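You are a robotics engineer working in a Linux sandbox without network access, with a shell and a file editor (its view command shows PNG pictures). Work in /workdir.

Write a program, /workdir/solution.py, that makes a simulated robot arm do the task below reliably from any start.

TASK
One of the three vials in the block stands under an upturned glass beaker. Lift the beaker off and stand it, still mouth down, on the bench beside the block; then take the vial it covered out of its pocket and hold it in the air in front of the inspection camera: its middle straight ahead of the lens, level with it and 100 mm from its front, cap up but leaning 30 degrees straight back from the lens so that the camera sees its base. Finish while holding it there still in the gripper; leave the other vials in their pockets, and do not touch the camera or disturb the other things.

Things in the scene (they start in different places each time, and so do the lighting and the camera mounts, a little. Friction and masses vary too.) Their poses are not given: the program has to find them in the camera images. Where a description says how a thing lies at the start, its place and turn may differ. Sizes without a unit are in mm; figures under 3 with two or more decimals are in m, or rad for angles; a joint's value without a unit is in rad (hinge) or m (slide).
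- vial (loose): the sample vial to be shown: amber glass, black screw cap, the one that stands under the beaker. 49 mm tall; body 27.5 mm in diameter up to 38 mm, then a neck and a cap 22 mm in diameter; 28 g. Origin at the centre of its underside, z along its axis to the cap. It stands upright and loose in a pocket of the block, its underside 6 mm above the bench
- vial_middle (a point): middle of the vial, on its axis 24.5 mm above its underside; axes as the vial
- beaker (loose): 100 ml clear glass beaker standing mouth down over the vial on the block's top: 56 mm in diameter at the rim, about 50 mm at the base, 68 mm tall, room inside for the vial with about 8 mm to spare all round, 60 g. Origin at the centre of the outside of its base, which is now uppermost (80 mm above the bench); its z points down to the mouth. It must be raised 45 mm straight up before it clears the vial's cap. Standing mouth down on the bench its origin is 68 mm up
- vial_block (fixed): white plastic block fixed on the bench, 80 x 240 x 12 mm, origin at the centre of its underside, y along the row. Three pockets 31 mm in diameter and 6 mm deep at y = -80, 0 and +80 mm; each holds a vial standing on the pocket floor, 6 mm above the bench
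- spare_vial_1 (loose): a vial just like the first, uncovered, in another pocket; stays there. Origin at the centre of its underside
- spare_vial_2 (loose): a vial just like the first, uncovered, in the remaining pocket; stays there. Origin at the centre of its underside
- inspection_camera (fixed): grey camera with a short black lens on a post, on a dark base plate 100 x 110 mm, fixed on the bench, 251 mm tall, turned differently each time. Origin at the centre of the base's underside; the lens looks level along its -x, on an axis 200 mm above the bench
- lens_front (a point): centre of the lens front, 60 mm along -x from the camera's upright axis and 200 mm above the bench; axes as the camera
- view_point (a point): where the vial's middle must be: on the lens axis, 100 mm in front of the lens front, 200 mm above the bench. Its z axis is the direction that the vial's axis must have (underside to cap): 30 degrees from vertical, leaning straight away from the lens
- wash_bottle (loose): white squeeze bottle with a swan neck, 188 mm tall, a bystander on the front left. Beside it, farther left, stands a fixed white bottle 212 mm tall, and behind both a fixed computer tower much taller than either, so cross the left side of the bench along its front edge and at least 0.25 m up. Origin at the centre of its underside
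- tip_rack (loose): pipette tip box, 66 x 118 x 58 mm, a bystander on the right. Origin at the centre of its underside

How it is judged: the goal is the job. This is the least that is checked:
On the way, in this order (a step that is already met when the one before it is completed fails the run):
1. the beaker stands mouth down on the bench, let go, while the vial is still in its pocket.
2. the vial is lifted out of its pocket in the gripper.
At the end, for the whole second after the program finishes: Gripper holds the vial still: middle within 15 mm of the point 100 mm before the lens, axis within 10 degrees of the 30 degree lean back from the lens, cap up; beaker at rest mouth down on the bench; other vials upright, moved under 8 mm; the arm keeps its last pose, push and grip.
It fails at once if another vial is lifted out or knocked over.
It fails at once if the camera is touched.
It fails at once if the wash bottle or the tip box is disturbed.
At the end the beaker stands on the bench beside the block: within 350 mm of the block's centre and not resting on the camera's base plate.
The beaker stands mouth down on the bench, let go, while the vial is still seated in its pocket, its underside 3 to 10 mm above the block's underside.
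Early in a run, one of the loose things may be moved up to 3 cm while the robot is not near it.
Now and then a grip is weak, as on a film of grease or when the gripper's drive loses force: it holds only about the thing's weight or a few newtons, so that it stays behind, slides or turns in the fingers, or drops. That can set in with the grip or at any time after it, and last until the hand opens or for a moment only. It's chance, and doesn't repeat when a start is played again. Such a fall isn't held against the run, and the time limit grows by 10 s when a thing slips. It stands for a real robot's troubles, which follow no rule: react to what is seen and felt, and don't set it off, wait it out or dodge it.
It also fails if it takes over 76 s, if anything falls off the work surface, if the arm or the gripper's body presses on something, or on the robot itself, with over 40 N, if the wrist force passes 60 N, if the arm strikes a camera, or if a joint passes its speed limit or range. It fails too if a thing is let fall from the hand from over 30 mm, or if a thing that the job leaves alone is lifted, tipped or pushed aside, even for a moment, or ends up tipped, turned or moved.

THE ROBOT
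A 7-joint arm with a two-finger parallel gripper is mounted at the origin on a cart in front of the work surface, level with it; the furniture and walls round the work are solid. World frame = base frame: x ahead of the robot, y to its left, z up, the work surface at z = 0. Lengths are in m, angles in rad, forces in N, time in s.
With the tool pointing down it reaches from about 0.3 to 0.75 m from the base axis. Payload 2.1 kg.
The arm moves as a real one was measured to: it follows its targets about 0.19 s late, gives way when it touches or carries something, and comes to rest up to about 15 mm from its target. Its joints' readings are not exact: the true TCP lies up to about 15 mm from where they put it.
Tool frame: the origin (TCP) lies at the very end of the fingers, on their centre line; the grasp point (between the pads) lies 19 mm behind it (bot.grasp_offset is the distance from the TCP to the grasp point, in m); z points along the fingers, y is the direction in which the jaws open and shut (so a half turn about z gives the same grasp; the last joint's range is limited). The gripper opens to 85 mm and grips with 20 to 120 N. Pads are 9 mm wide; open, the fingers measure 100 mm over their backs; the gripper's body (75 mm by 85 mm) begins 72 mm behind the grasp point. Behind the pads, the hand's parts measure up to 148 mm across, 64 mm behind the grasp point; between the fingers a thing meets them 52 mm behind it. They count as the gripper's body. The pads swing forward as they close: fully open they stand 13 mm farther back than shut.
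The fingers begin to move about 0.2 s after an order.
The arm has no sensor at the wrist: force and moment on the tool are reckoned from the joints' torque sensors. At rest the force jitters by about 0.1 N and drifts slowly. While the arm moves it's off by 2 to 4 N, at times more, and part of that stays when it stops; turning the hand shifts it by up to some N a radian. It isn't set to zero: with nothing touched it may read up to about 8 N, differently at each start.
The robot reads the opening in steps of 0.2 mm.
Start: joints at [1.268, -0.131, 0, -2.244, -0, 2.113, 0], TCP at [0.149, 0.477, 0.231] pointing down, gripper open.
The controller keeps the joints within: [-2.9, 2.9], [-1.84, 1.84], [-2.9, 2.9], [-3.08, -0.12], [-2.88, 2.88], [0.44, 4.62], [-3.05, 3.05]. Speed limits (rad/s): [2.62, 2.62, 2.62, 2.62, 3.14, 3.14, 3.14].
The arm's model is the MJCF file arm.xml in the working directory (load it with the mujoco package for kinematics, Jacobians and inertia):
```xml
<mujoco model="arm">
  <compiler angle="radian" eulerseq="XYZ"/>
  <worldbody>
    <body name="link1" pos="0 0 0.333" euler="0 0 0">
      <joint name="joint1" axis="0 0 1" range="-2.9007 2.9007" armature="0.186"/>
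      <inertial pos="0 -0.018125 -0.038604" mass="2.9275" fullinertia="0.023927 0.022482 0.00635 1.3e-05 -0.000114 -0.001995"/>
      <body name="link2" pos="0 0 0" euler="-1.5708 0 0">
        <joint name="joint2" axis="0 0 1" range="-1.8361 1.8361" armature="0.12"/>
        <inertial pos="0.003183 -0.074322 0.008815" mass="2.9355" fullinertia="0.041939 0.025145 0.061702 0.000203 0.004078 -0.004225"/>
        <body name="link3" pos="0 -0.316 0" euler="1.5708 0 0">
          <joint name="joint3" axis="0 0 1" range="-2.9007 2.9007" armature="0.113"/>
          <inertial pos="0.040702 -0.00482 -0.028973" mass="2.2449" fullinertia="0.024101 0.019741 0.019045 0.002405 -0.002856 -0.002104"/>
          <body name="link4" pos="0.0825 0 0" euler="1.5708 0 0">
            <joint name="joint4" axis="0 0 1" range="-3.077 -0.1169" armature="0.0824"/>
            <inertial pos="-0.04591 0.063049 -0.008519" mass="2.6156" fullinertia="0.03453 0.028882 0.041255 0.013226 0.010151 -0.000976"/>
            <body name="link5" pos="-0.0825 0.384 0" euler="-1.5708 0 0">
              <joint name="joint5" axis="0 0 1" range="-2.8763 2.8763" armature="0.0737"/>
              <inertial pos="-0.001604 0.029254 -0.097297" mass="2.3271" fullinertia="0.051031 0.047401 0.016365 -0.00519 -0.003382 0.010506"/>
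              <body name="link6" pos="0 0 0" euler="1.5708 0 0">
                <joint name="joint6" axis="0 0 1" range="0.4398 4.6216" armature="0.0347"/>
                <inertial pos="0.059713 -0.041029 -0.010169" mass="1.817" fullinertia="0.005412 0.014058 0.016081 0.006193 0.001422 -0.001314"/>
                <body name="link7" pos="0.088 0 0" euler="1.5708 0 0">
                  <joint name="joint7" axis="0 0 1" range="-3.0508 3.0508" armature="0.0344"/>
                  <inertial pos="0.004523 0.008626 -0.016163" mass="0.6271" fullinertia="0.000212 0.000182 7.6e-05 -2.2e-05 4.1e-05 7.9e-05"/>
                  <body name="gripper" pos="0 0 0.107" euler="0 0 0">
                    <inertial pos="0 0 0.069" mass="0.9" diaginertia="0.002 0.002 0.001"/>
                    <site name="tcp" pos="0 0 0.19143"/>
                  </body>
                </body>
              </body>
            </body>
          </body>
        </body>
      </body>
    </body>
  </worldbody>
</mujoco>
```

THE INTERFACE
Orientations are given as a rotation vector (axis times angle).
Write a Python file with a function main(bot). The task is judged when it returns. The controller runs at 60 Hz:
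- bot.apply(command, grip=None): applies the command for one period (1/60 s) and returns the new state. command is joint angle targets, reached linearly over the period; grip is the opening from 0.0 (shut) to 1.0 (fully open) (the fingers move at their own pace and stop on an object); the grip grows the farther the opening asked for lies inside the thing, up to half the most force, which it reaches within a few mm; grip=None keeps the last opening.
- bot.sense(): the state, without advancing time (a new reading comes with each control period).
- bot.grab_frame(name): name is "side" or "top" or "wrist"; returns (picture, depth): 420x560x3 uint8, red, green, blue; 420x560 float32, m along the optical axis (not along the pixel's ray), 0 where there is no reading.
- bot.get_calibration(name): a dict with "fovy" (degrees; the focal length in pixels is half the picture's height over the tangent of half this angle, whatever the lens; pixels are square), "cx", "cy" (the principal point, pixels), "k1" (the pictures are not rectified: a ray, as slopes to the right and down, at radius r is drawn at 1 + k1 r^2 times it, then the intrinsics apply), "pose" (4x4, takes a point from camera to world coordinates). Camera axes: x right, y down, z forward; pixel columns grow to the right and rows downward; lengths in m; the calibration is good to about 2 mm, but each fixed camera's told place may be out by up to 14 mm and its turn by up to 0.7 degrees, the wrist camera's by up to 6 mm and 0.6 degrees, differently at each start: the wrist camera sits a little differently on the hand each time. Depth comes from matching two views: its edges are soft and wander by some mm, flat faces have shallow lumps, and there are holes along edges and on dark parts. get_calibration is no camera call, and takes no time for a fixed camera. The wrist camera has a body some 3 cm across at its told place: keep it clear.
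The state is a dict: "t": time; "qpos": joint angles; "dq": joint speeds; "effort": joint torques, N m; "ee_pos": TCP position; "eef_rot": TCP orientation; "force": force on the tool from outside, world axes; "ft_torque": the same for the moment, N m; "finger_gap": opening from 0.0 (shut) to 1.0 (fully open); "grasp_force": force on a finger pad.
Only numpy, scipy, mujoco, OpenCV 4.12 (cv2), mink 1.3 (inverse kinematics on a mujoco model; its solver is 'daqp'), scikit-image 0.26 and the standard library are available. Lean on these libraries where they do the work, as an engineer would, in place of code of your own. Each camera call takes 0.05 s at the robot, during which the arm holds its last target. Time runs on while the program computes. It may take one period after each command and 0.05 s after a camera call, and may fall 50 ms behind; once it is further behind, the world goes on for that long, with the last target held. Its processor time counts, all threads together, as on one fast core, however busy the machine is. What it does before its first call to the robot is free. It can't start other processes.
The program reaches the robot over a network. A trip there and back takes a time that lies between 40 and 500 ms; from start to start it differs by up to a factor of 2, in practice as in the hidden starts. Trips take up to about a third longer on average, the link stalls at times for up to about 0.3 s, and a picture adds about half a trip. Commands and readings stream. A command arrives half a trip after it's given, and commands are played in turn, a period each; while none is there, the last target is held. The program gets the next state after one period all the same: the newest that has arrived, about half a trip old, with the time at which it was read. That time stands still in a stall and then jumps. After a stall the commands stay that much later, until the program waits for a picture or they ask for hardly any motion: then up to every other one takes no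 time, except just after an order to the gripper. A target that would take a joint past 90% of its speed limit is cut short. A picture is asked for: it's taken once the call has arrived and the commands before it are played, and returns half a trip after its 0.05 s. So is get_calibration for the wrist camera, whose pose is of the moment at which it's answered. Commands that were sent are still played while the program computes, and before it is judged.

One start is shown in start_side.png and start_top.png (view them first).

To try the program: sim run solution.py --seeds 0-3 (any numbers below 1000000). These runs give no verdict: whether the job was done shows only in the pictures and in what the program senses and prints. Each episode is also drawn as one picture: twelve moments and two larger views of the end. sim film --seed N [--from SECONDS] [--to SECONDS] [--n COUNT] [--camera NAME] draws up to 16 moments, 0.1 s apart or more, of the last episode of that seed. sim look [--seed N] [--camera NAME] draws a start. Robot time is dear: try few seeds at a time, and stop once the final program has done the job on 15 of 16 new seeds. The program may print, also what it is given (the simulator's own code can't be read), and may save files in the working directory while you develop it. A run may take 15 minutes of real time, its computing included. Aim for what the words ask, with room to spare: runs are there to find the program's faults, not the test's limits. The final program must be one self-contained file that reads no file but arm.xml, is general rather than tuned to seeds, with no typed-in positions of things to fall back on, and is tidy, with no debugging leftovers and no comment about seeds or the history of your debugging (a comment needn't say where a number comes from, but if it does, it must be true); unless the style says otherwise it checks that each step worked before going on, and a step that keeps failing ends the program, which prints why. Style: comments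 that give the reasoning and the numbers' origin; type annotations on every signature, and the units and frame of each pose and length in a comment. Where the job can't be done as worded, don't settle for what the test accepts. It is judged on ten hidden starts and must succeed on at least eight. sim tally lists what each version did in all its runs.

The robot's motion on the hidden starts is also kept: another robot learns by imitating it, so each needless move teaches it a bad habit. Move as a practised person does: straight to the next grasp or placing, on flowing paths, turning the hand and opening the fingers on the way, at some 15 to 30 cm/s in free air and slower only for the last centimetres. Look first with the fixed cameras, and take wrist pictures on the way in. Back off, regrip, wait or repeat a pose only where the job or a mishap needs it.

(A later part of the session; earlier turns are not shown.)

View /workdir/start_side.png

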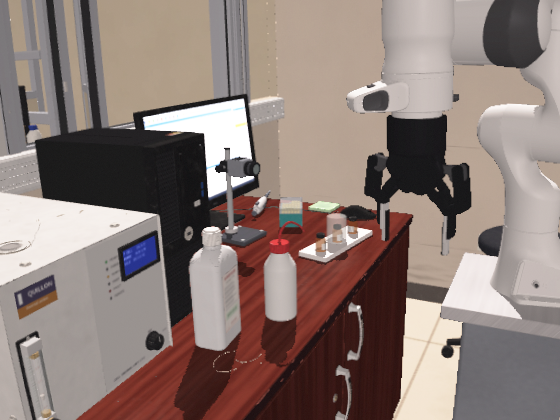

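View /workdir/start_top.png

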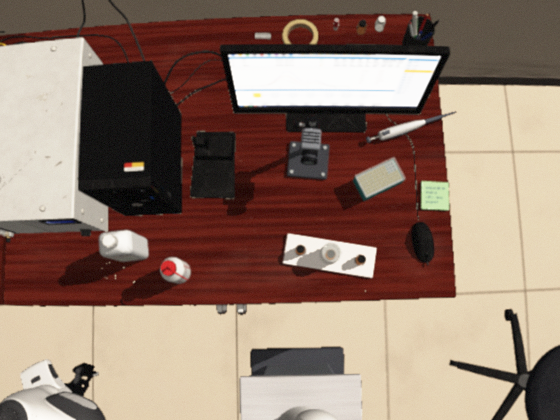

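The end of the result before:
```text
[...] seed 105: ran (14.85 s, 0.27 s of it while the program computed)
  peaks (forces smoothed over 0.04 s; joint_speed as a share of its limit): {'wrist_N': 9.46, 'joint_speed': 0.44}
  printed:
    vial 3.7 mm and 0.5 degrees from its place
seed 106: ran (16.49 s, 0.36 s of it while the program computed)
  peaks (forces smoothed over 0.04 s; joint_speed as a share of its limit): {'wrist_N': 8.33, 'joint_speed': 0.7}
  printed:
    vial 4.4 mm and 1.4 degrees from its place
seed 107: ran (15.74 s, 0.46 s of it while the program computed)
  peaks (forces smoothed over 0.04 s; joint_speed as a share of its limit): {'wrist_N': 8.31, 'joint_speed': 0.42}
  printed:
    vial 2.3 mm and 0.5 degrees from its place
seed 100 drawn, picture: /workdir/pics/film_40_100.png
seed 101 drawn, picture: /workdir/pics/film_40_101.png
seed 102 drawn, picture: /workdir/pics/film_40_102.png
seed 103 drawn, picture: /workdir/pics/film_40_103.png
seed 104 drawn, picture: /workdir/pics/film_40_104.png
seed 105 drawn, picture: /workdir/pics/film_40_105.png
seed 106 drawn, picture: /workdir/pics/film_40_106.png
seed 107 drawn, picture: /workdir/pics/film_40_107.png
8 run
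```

```bash
cd /workdir; sim run solution.py --seeds 108-115 | grep -v drawn; python - <<'E'
import cv2,glob,numpy as np
for n,r in(('a',range(100,108)),('b',range(108,116))):
    T=[]
    for s in r:
        I=cv2.imread(glob.glob(f'pics/film_*_{s}.png')[0]);T.append(cv2.resize(np.hstack([np.vstack([I[:225,:300],I[450:675,900:]]),I[675:1125]]),None,fx=.66,fy=.66,interpolation=cv2.INTER_AREA))
    cv2.imwrite(n+'.png',np.vstack([np.hstack(T[i:i+2]) for i in range(0,8,2)]))
E
```

View /workdir/a.png

View /workdir/b.png

```text
seed 108: ran (19.06 s, 0.31 s of it while the program computed)
  peaks (forces smoothed over 0.04 s; joint_speed as a share of its limit): {'wrist_N': 8.36, 'joint_speed': 0.51}
  printed:
    the beaker slipped
    vial 2.3 mm and 1.3 degrees from its place
seed 109: ran (15.78 s, 0.26 s of it while the program computed)
  peaks (forces smoothed over 0.04 s; joint_speed as a share of its limit): {'wrist_N': 9.03, 'joint_speed': 0.42}
  printed:
    vial 2.3 mm and 0.7 degrees from its place
seed 110: ran (14.74 s, 0.32 s of it while the program computed)
  peaks (forces smoothed over 0.04 s; joint_speed as a share of its limit): {'wrist_N': 8.92, 'joint_speed': 0.41}
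  printed:
    vial 2.9 mm and 1.2 degrees from its place
seed 111: ran (15.47 s, 0.28 s of it while the program computed)
  peaks (forces smoothed over 0.04 s; joint_speed as a share of its limit): {'wrist_N': 8.69, 'joint_speed': 0.42}
  printed:
    vial 8.6 mm and 1.4 degrees from its place
    vial 0.8 mm and 0.4 degrees from its place
seed 112: ran (14.67 s, 0.23 s of it while the program computed)
  peaks (forces smoothed over 0.04 s; joint_speed as a share of its limit): {'wrist_N': 9.29, 'joint_speed': 0.37}
  printed:
    vial 1.4 mm and 1.0 degrees from its place
seed 113: ran (20.82 s, 0.23 s of it while the program computed)
  peaks (forces smoothed over 0.04 s; joint_speed as a share of its limit): {'wrist_N': 10.25, 'joint_speed': 0.38}
  printed:
    the beaker slipped
    vial 2.0 mm and 0.5 degrees from its place
seed 114: ran (19.29 s, 0.32 s of it while the program computed)
  peaks (forces smoothed over 0.04 s; joint_speed as a share of its limit): {'wrist_N': 9.27, 'joint_speed': 0.53}
  printed:
    the beaker slipped
    vial 2.7 mm and 0.6 degrees from its place
seed 115: ran (14.92 s, 0.23 s of it while the program computed)
  peaks (forces smoothed over 0.04 s; joint_speed as a share of its limit): {'wrist_N': 8.95, 'joint_speed': 0.42}
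  printed:
    vial 5.8 mm and 0.8 degrees from its place
8 run
```

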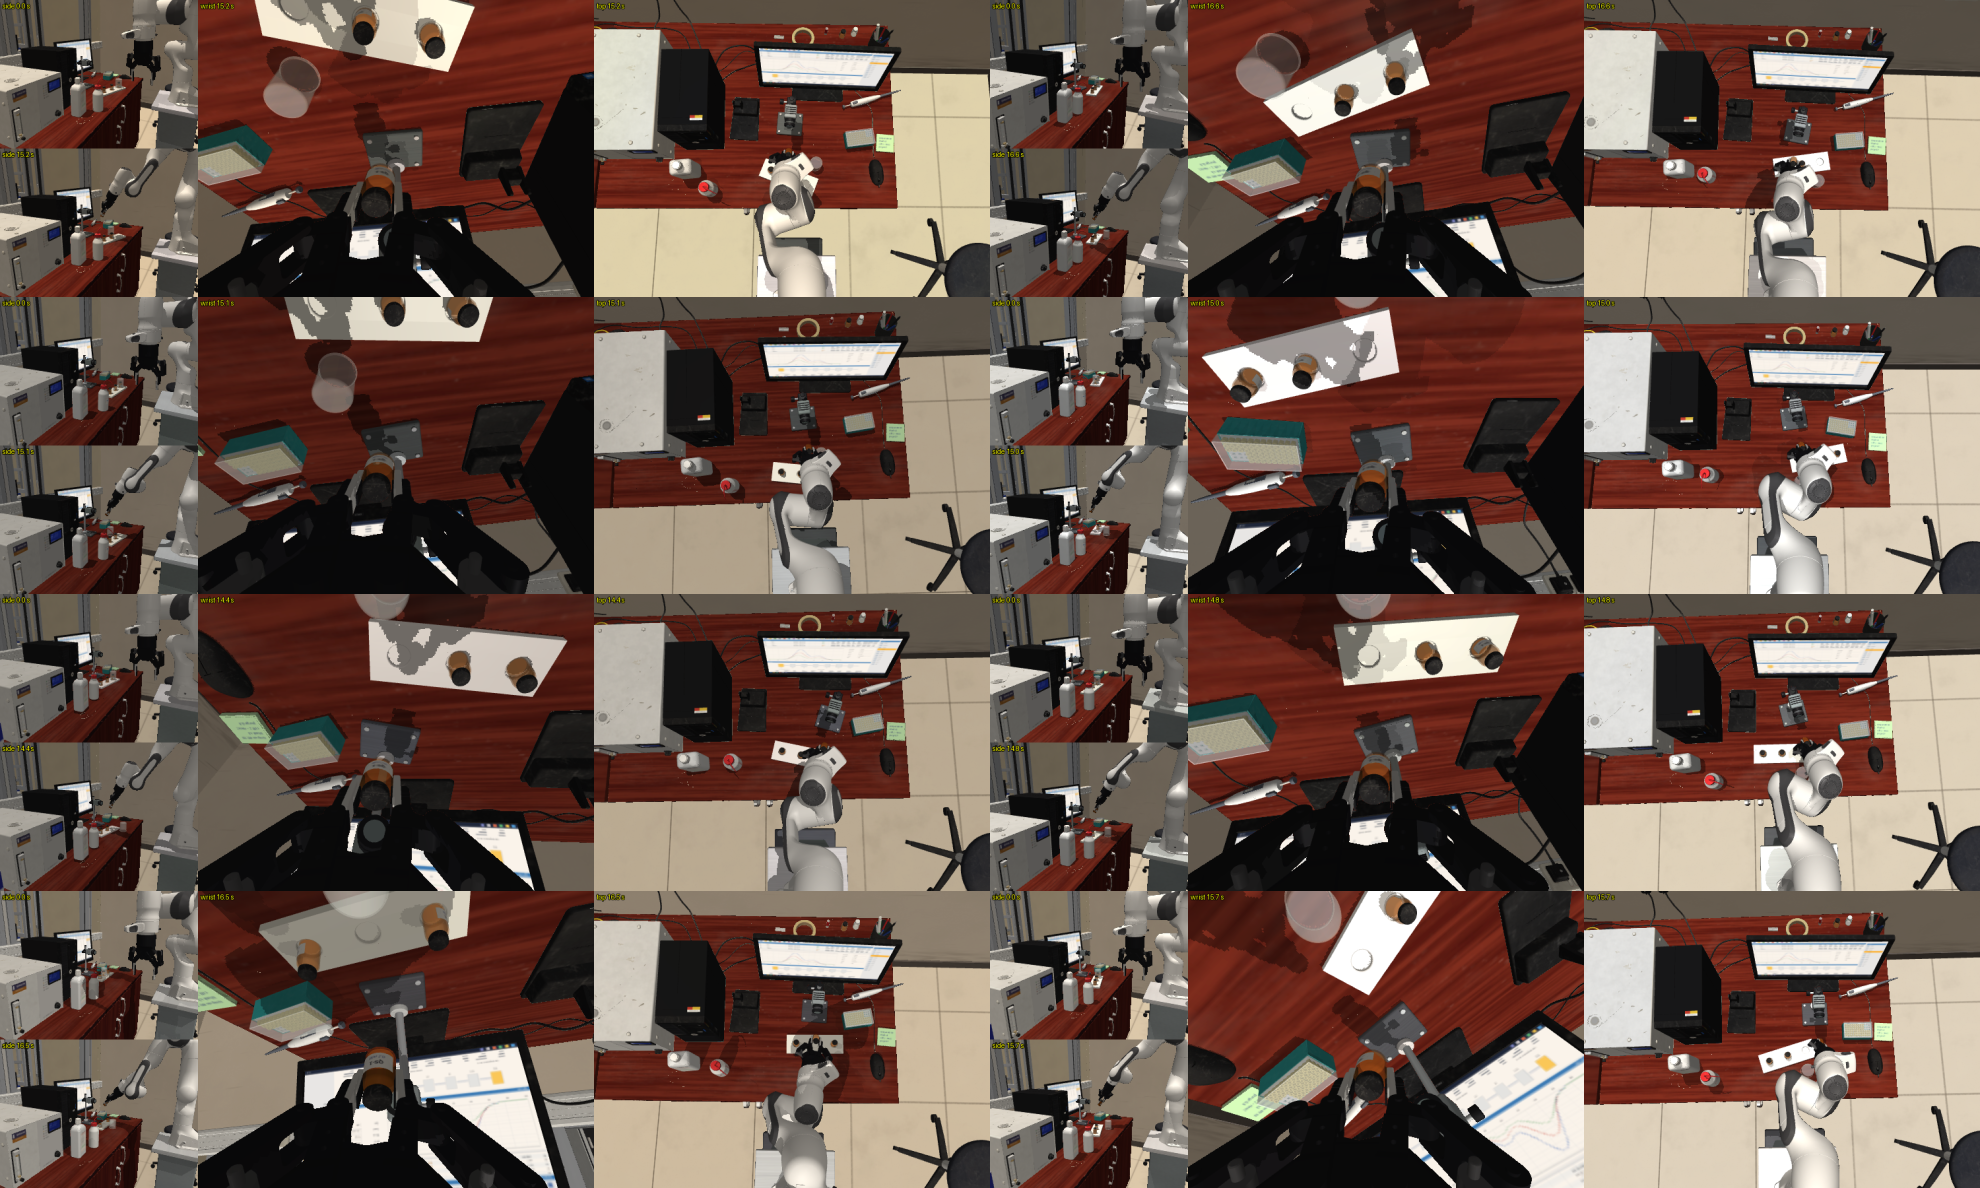

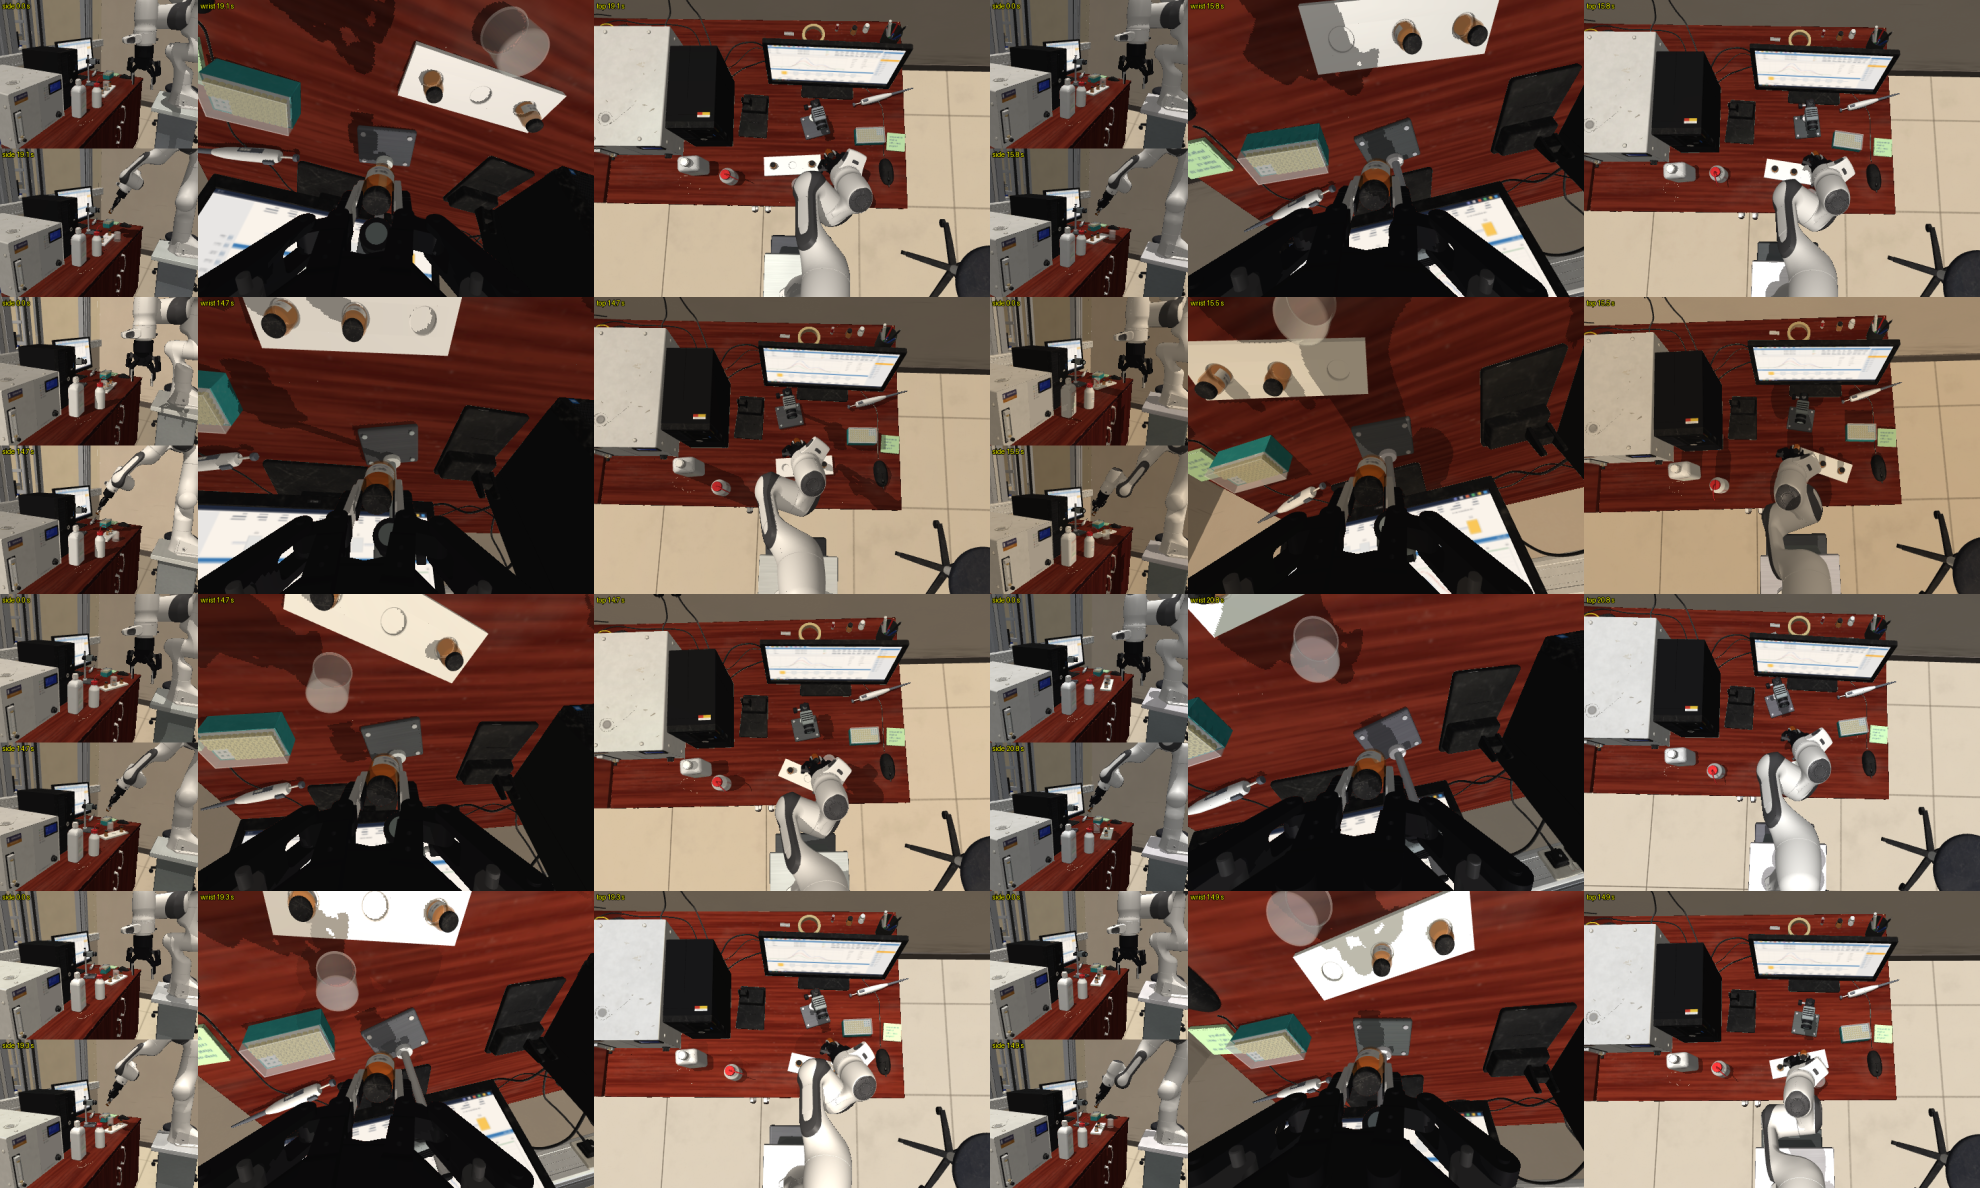

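```bash
cd /workdir; P=""; for a in "115 --from 0 --to 3.5 --n 8 --camera top" "110 --from 0 --to 3.5 --n 8 --camera top" "108 --from 5.6 --to 9 --n 8 --camera wrist" "113 --from 5.8 --to 10 --n 8 --camera wrist" "114 --from 5.8 --to 9.5 --n 8 --camera wrist"; do P="$P $(sim film --seed $a | sed 's/.*: //')"; done; echo $P; python - $P <<'E'
import cv2,sys,numpy as np
I=[cv2.imread(p) for p in sys.argv[1:]];print([i.shape for i in I])
cv2.imwrite('a.png',np.vstack(I[:2]));cv2.imwrite('b.png',np.vstack(I[2:]))
E
sim tally | tail -14
```

View /workdir/a.png

View /workdir/b.png

```text
/workdir/pics/part_1_115.png /workdir/pics/part_2_110.png /workdir/pics/part_3_108.png /workdir/pics/part_4_113.png /workdir/pics/part_5_114.png
[(900, 1200, 3), (900, 1200, 3), (900, 1200, 3), (900, 1200, 3), (900, 1200, 3)]
version 1, grab.py: 6 runs, on seeds 0-5; peak wrist force 0 N, highest fall 0 mm, largest shift of a thing to be left alone 0 mm
version 2, ex.py: 3 runs, on seeds 1-3; peak wrist force 2 N, highest fall 0 mm, largest shift of a thing to be left alone 0 mm
version 3, dev.py: 4 runs, on seeds 0-3; peak wrist force 31 N, highest fall 0 mm, largest shift of a thing to be left alone 0 mm
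version 4, dev.py: 6 runs, on seeds 2-7; peak wrist force 20 N, highest fall 0 mm, largest shift of a thing to be left alone 0 mm
version 5, dev.py: 4 runs, on seeds 11-12,16,25; peak wrist force 16 N, highest fall 0 mm, largest shift of a thing to be left alone 0 mm
version 6, devv.py: 3 runs, on seeds 12-14; peak wrist force 10 N, highest fall 113 mm, largest shift of a thing to be left alone 252 mm
version 7, devb.py: 2 runs, on seeds 8-9; peak wrist force 9 N, highest fall 63 mm, largest shift of a thing to be left alone 0 mm
version 8, devv.py: 4 runs, on seeds 12-15; peak wrist force 12 N, highest fall 113 mm, largest shift of a thing to be left alone 0 mm
version 9, solution.py as it stands: 16 runs, on seeds 100-115; peak wrist force 10 N, highest fall 0 mm, largest shift of a thing to be left alone 0 mm
```

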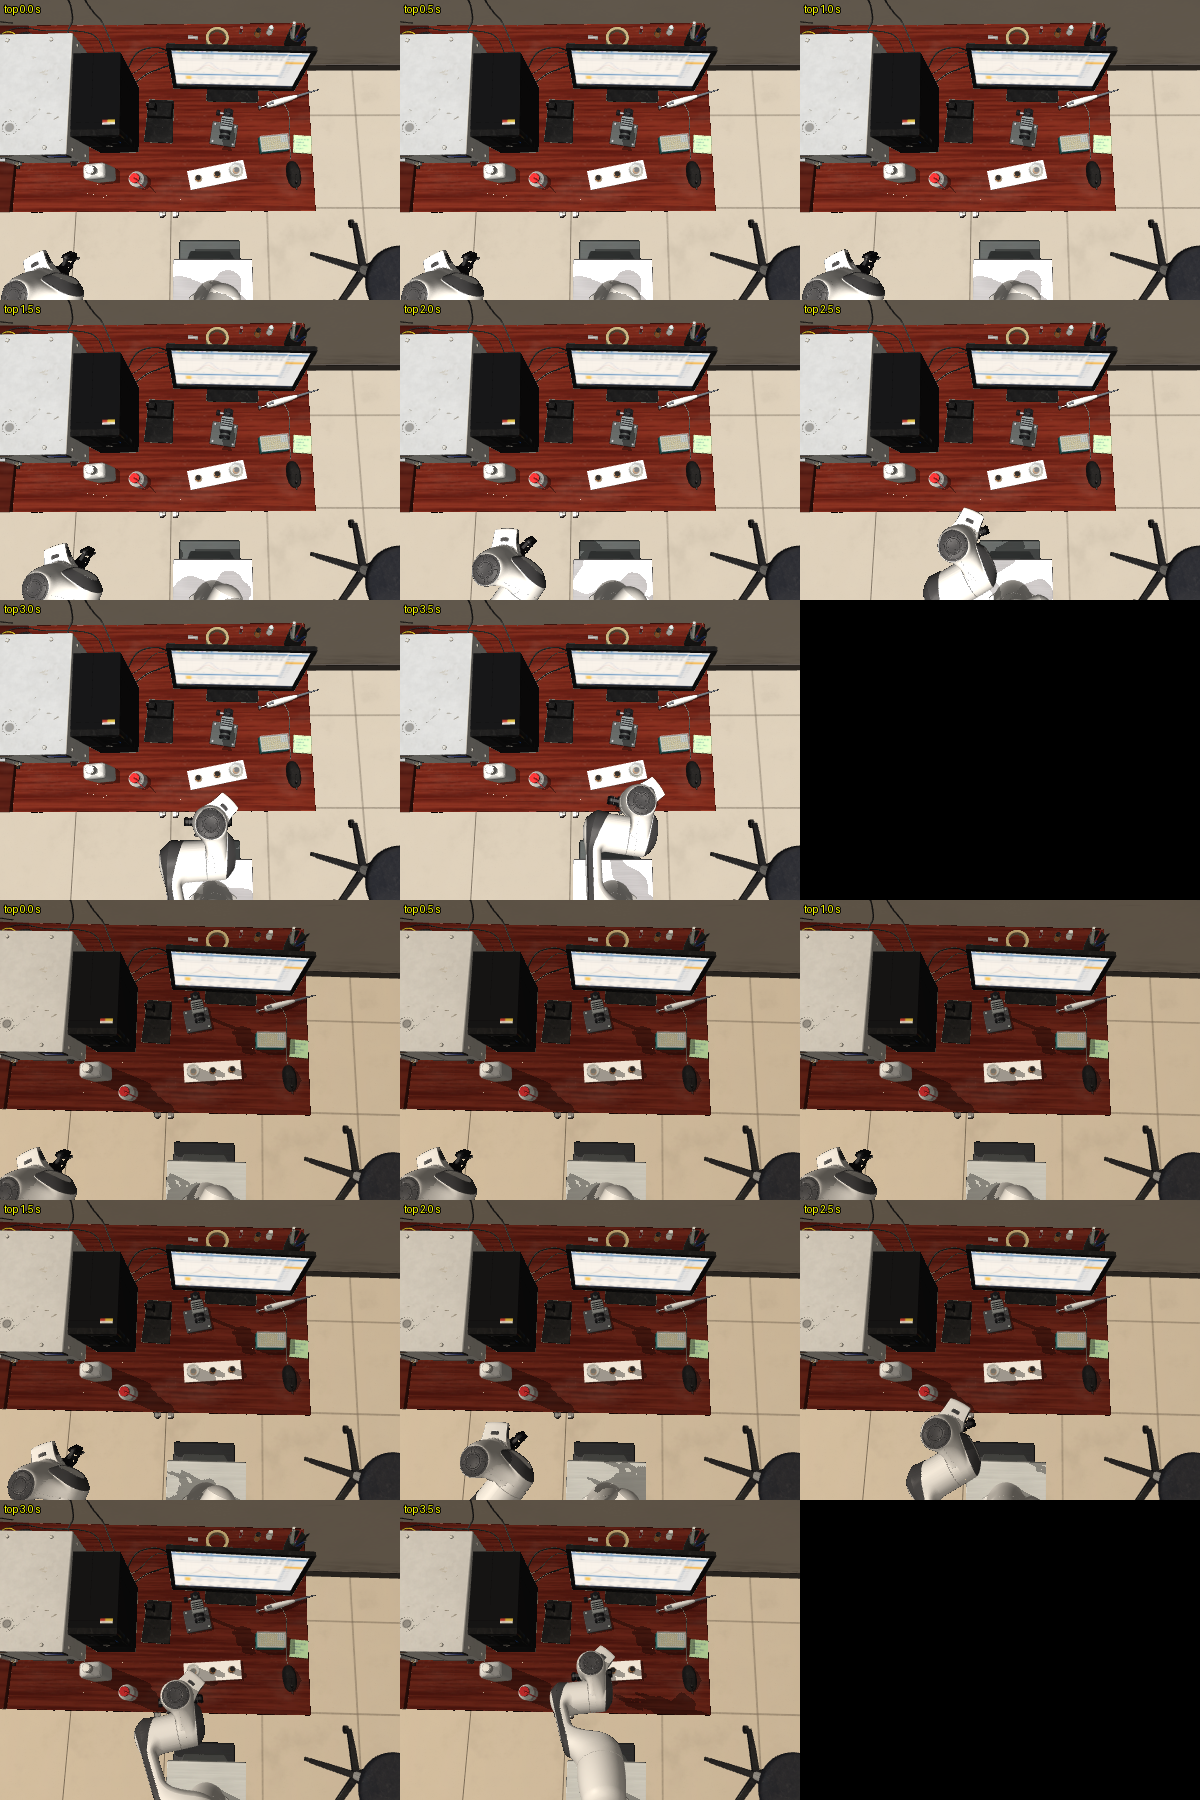

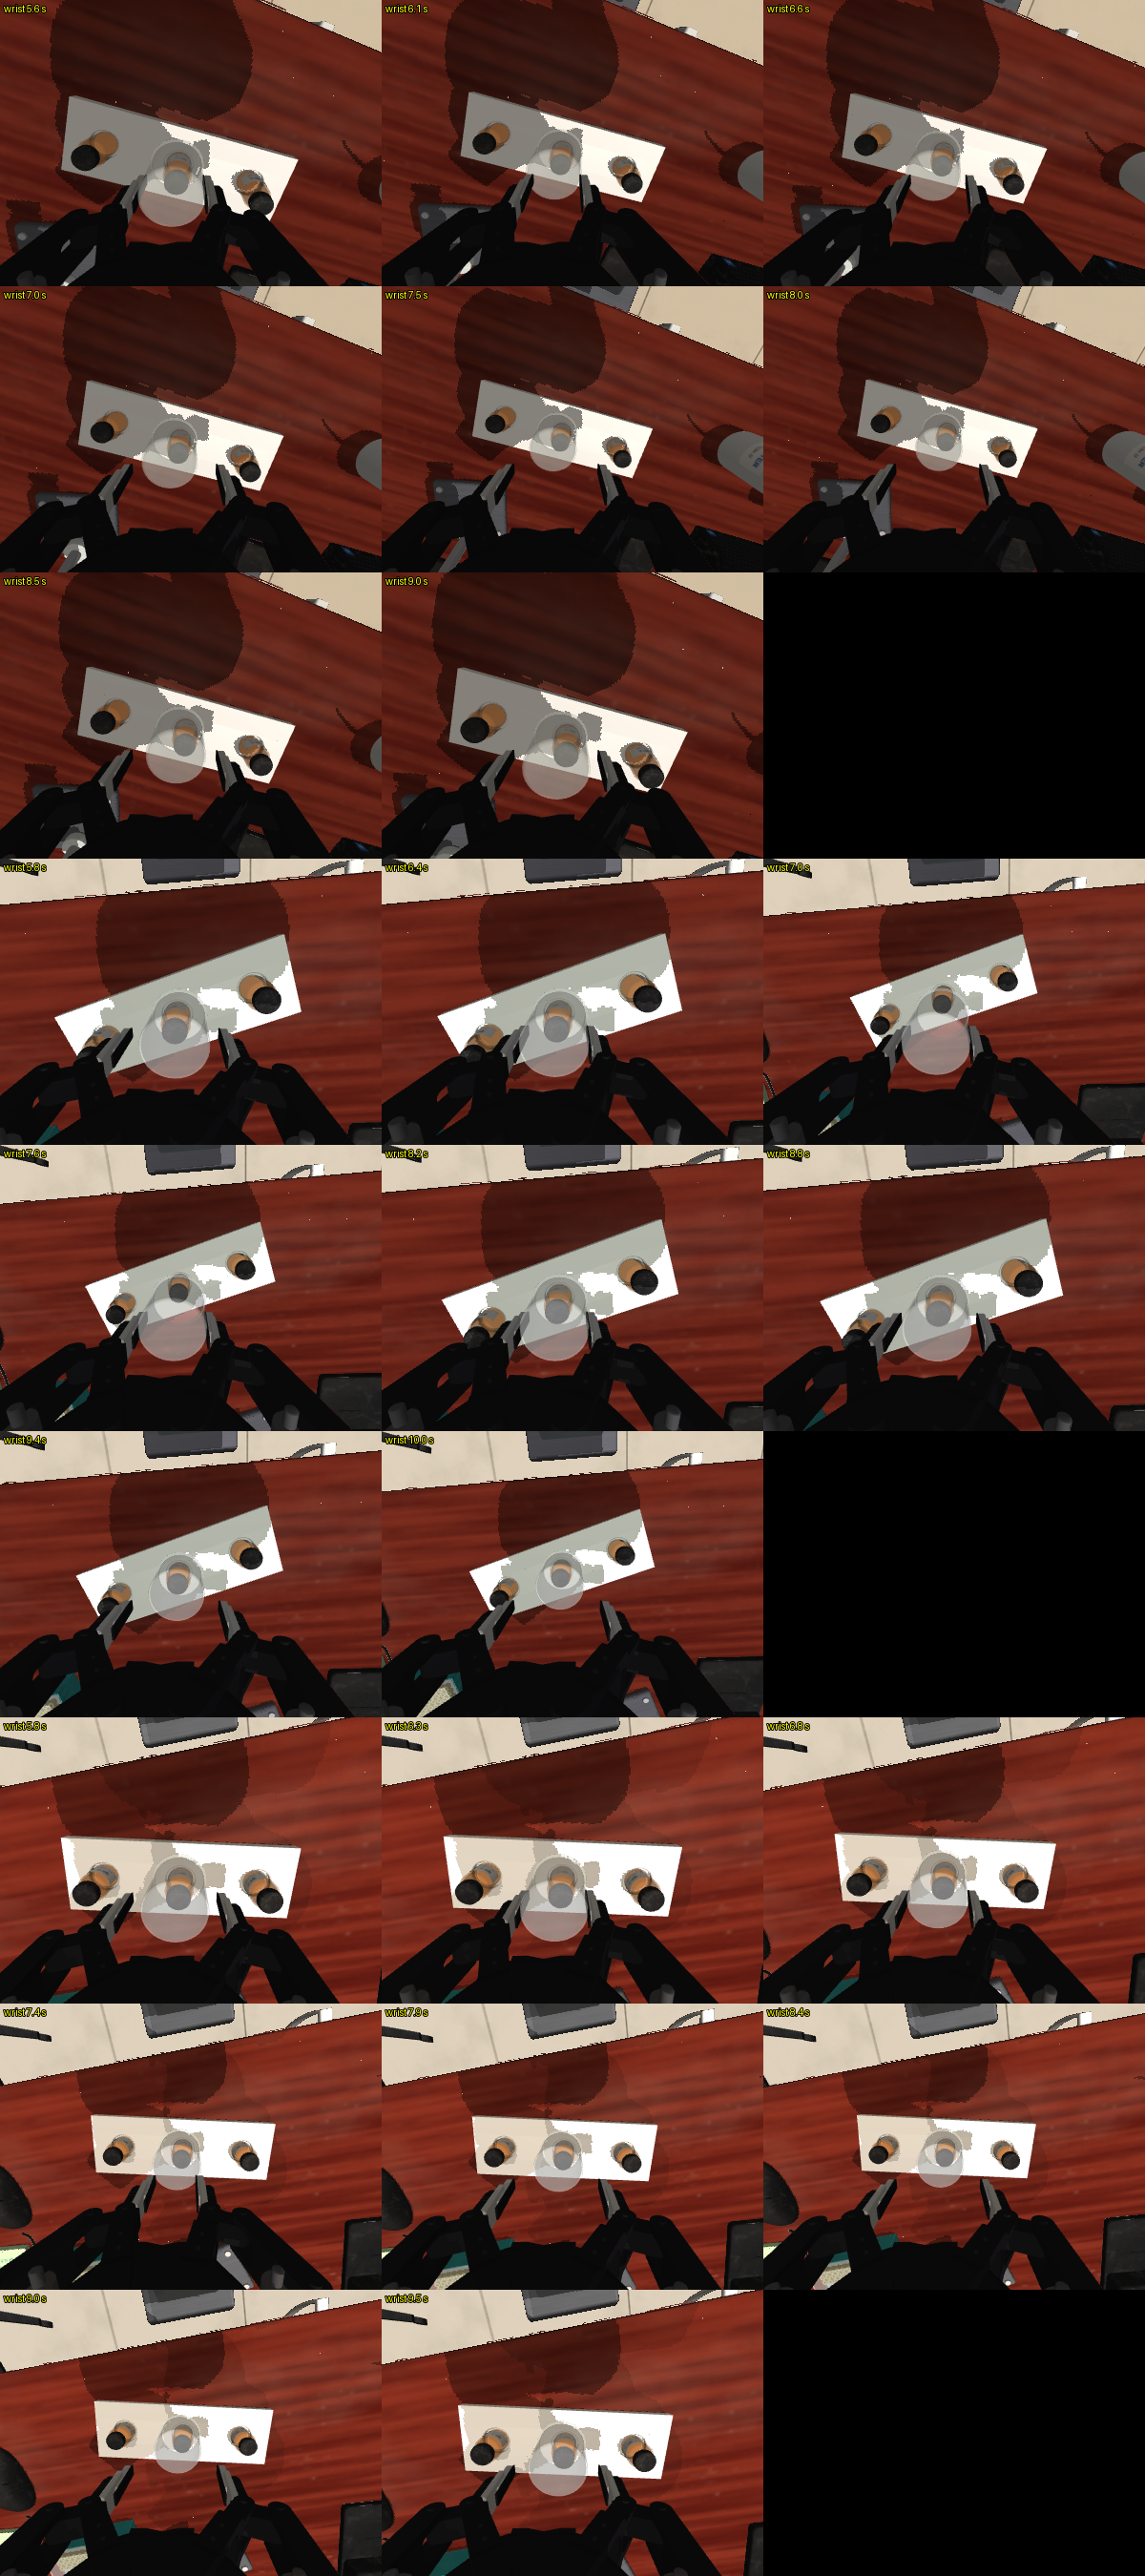

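```bash
cd /workdir; mkdir -p scratch; for f in *.py a.png b.png c.png d keep keep2; do [ "$f" = solution.py ] || mv "$f" scratch/; done; rm -rf __pycache__; ls; grep -niE "seed|pickle|open\(|debug" solution.py; sim tally | tail -1
```

```text
arm.xml
pics
scratch
solution.py
start_side.png
start_top.png
version 9, solution.py as it stands: 16 runs, on seeds 100-115; peak wrist force 10 N, highest fall 0 mm, largest shift of a thing to be left alone 0 mm
```

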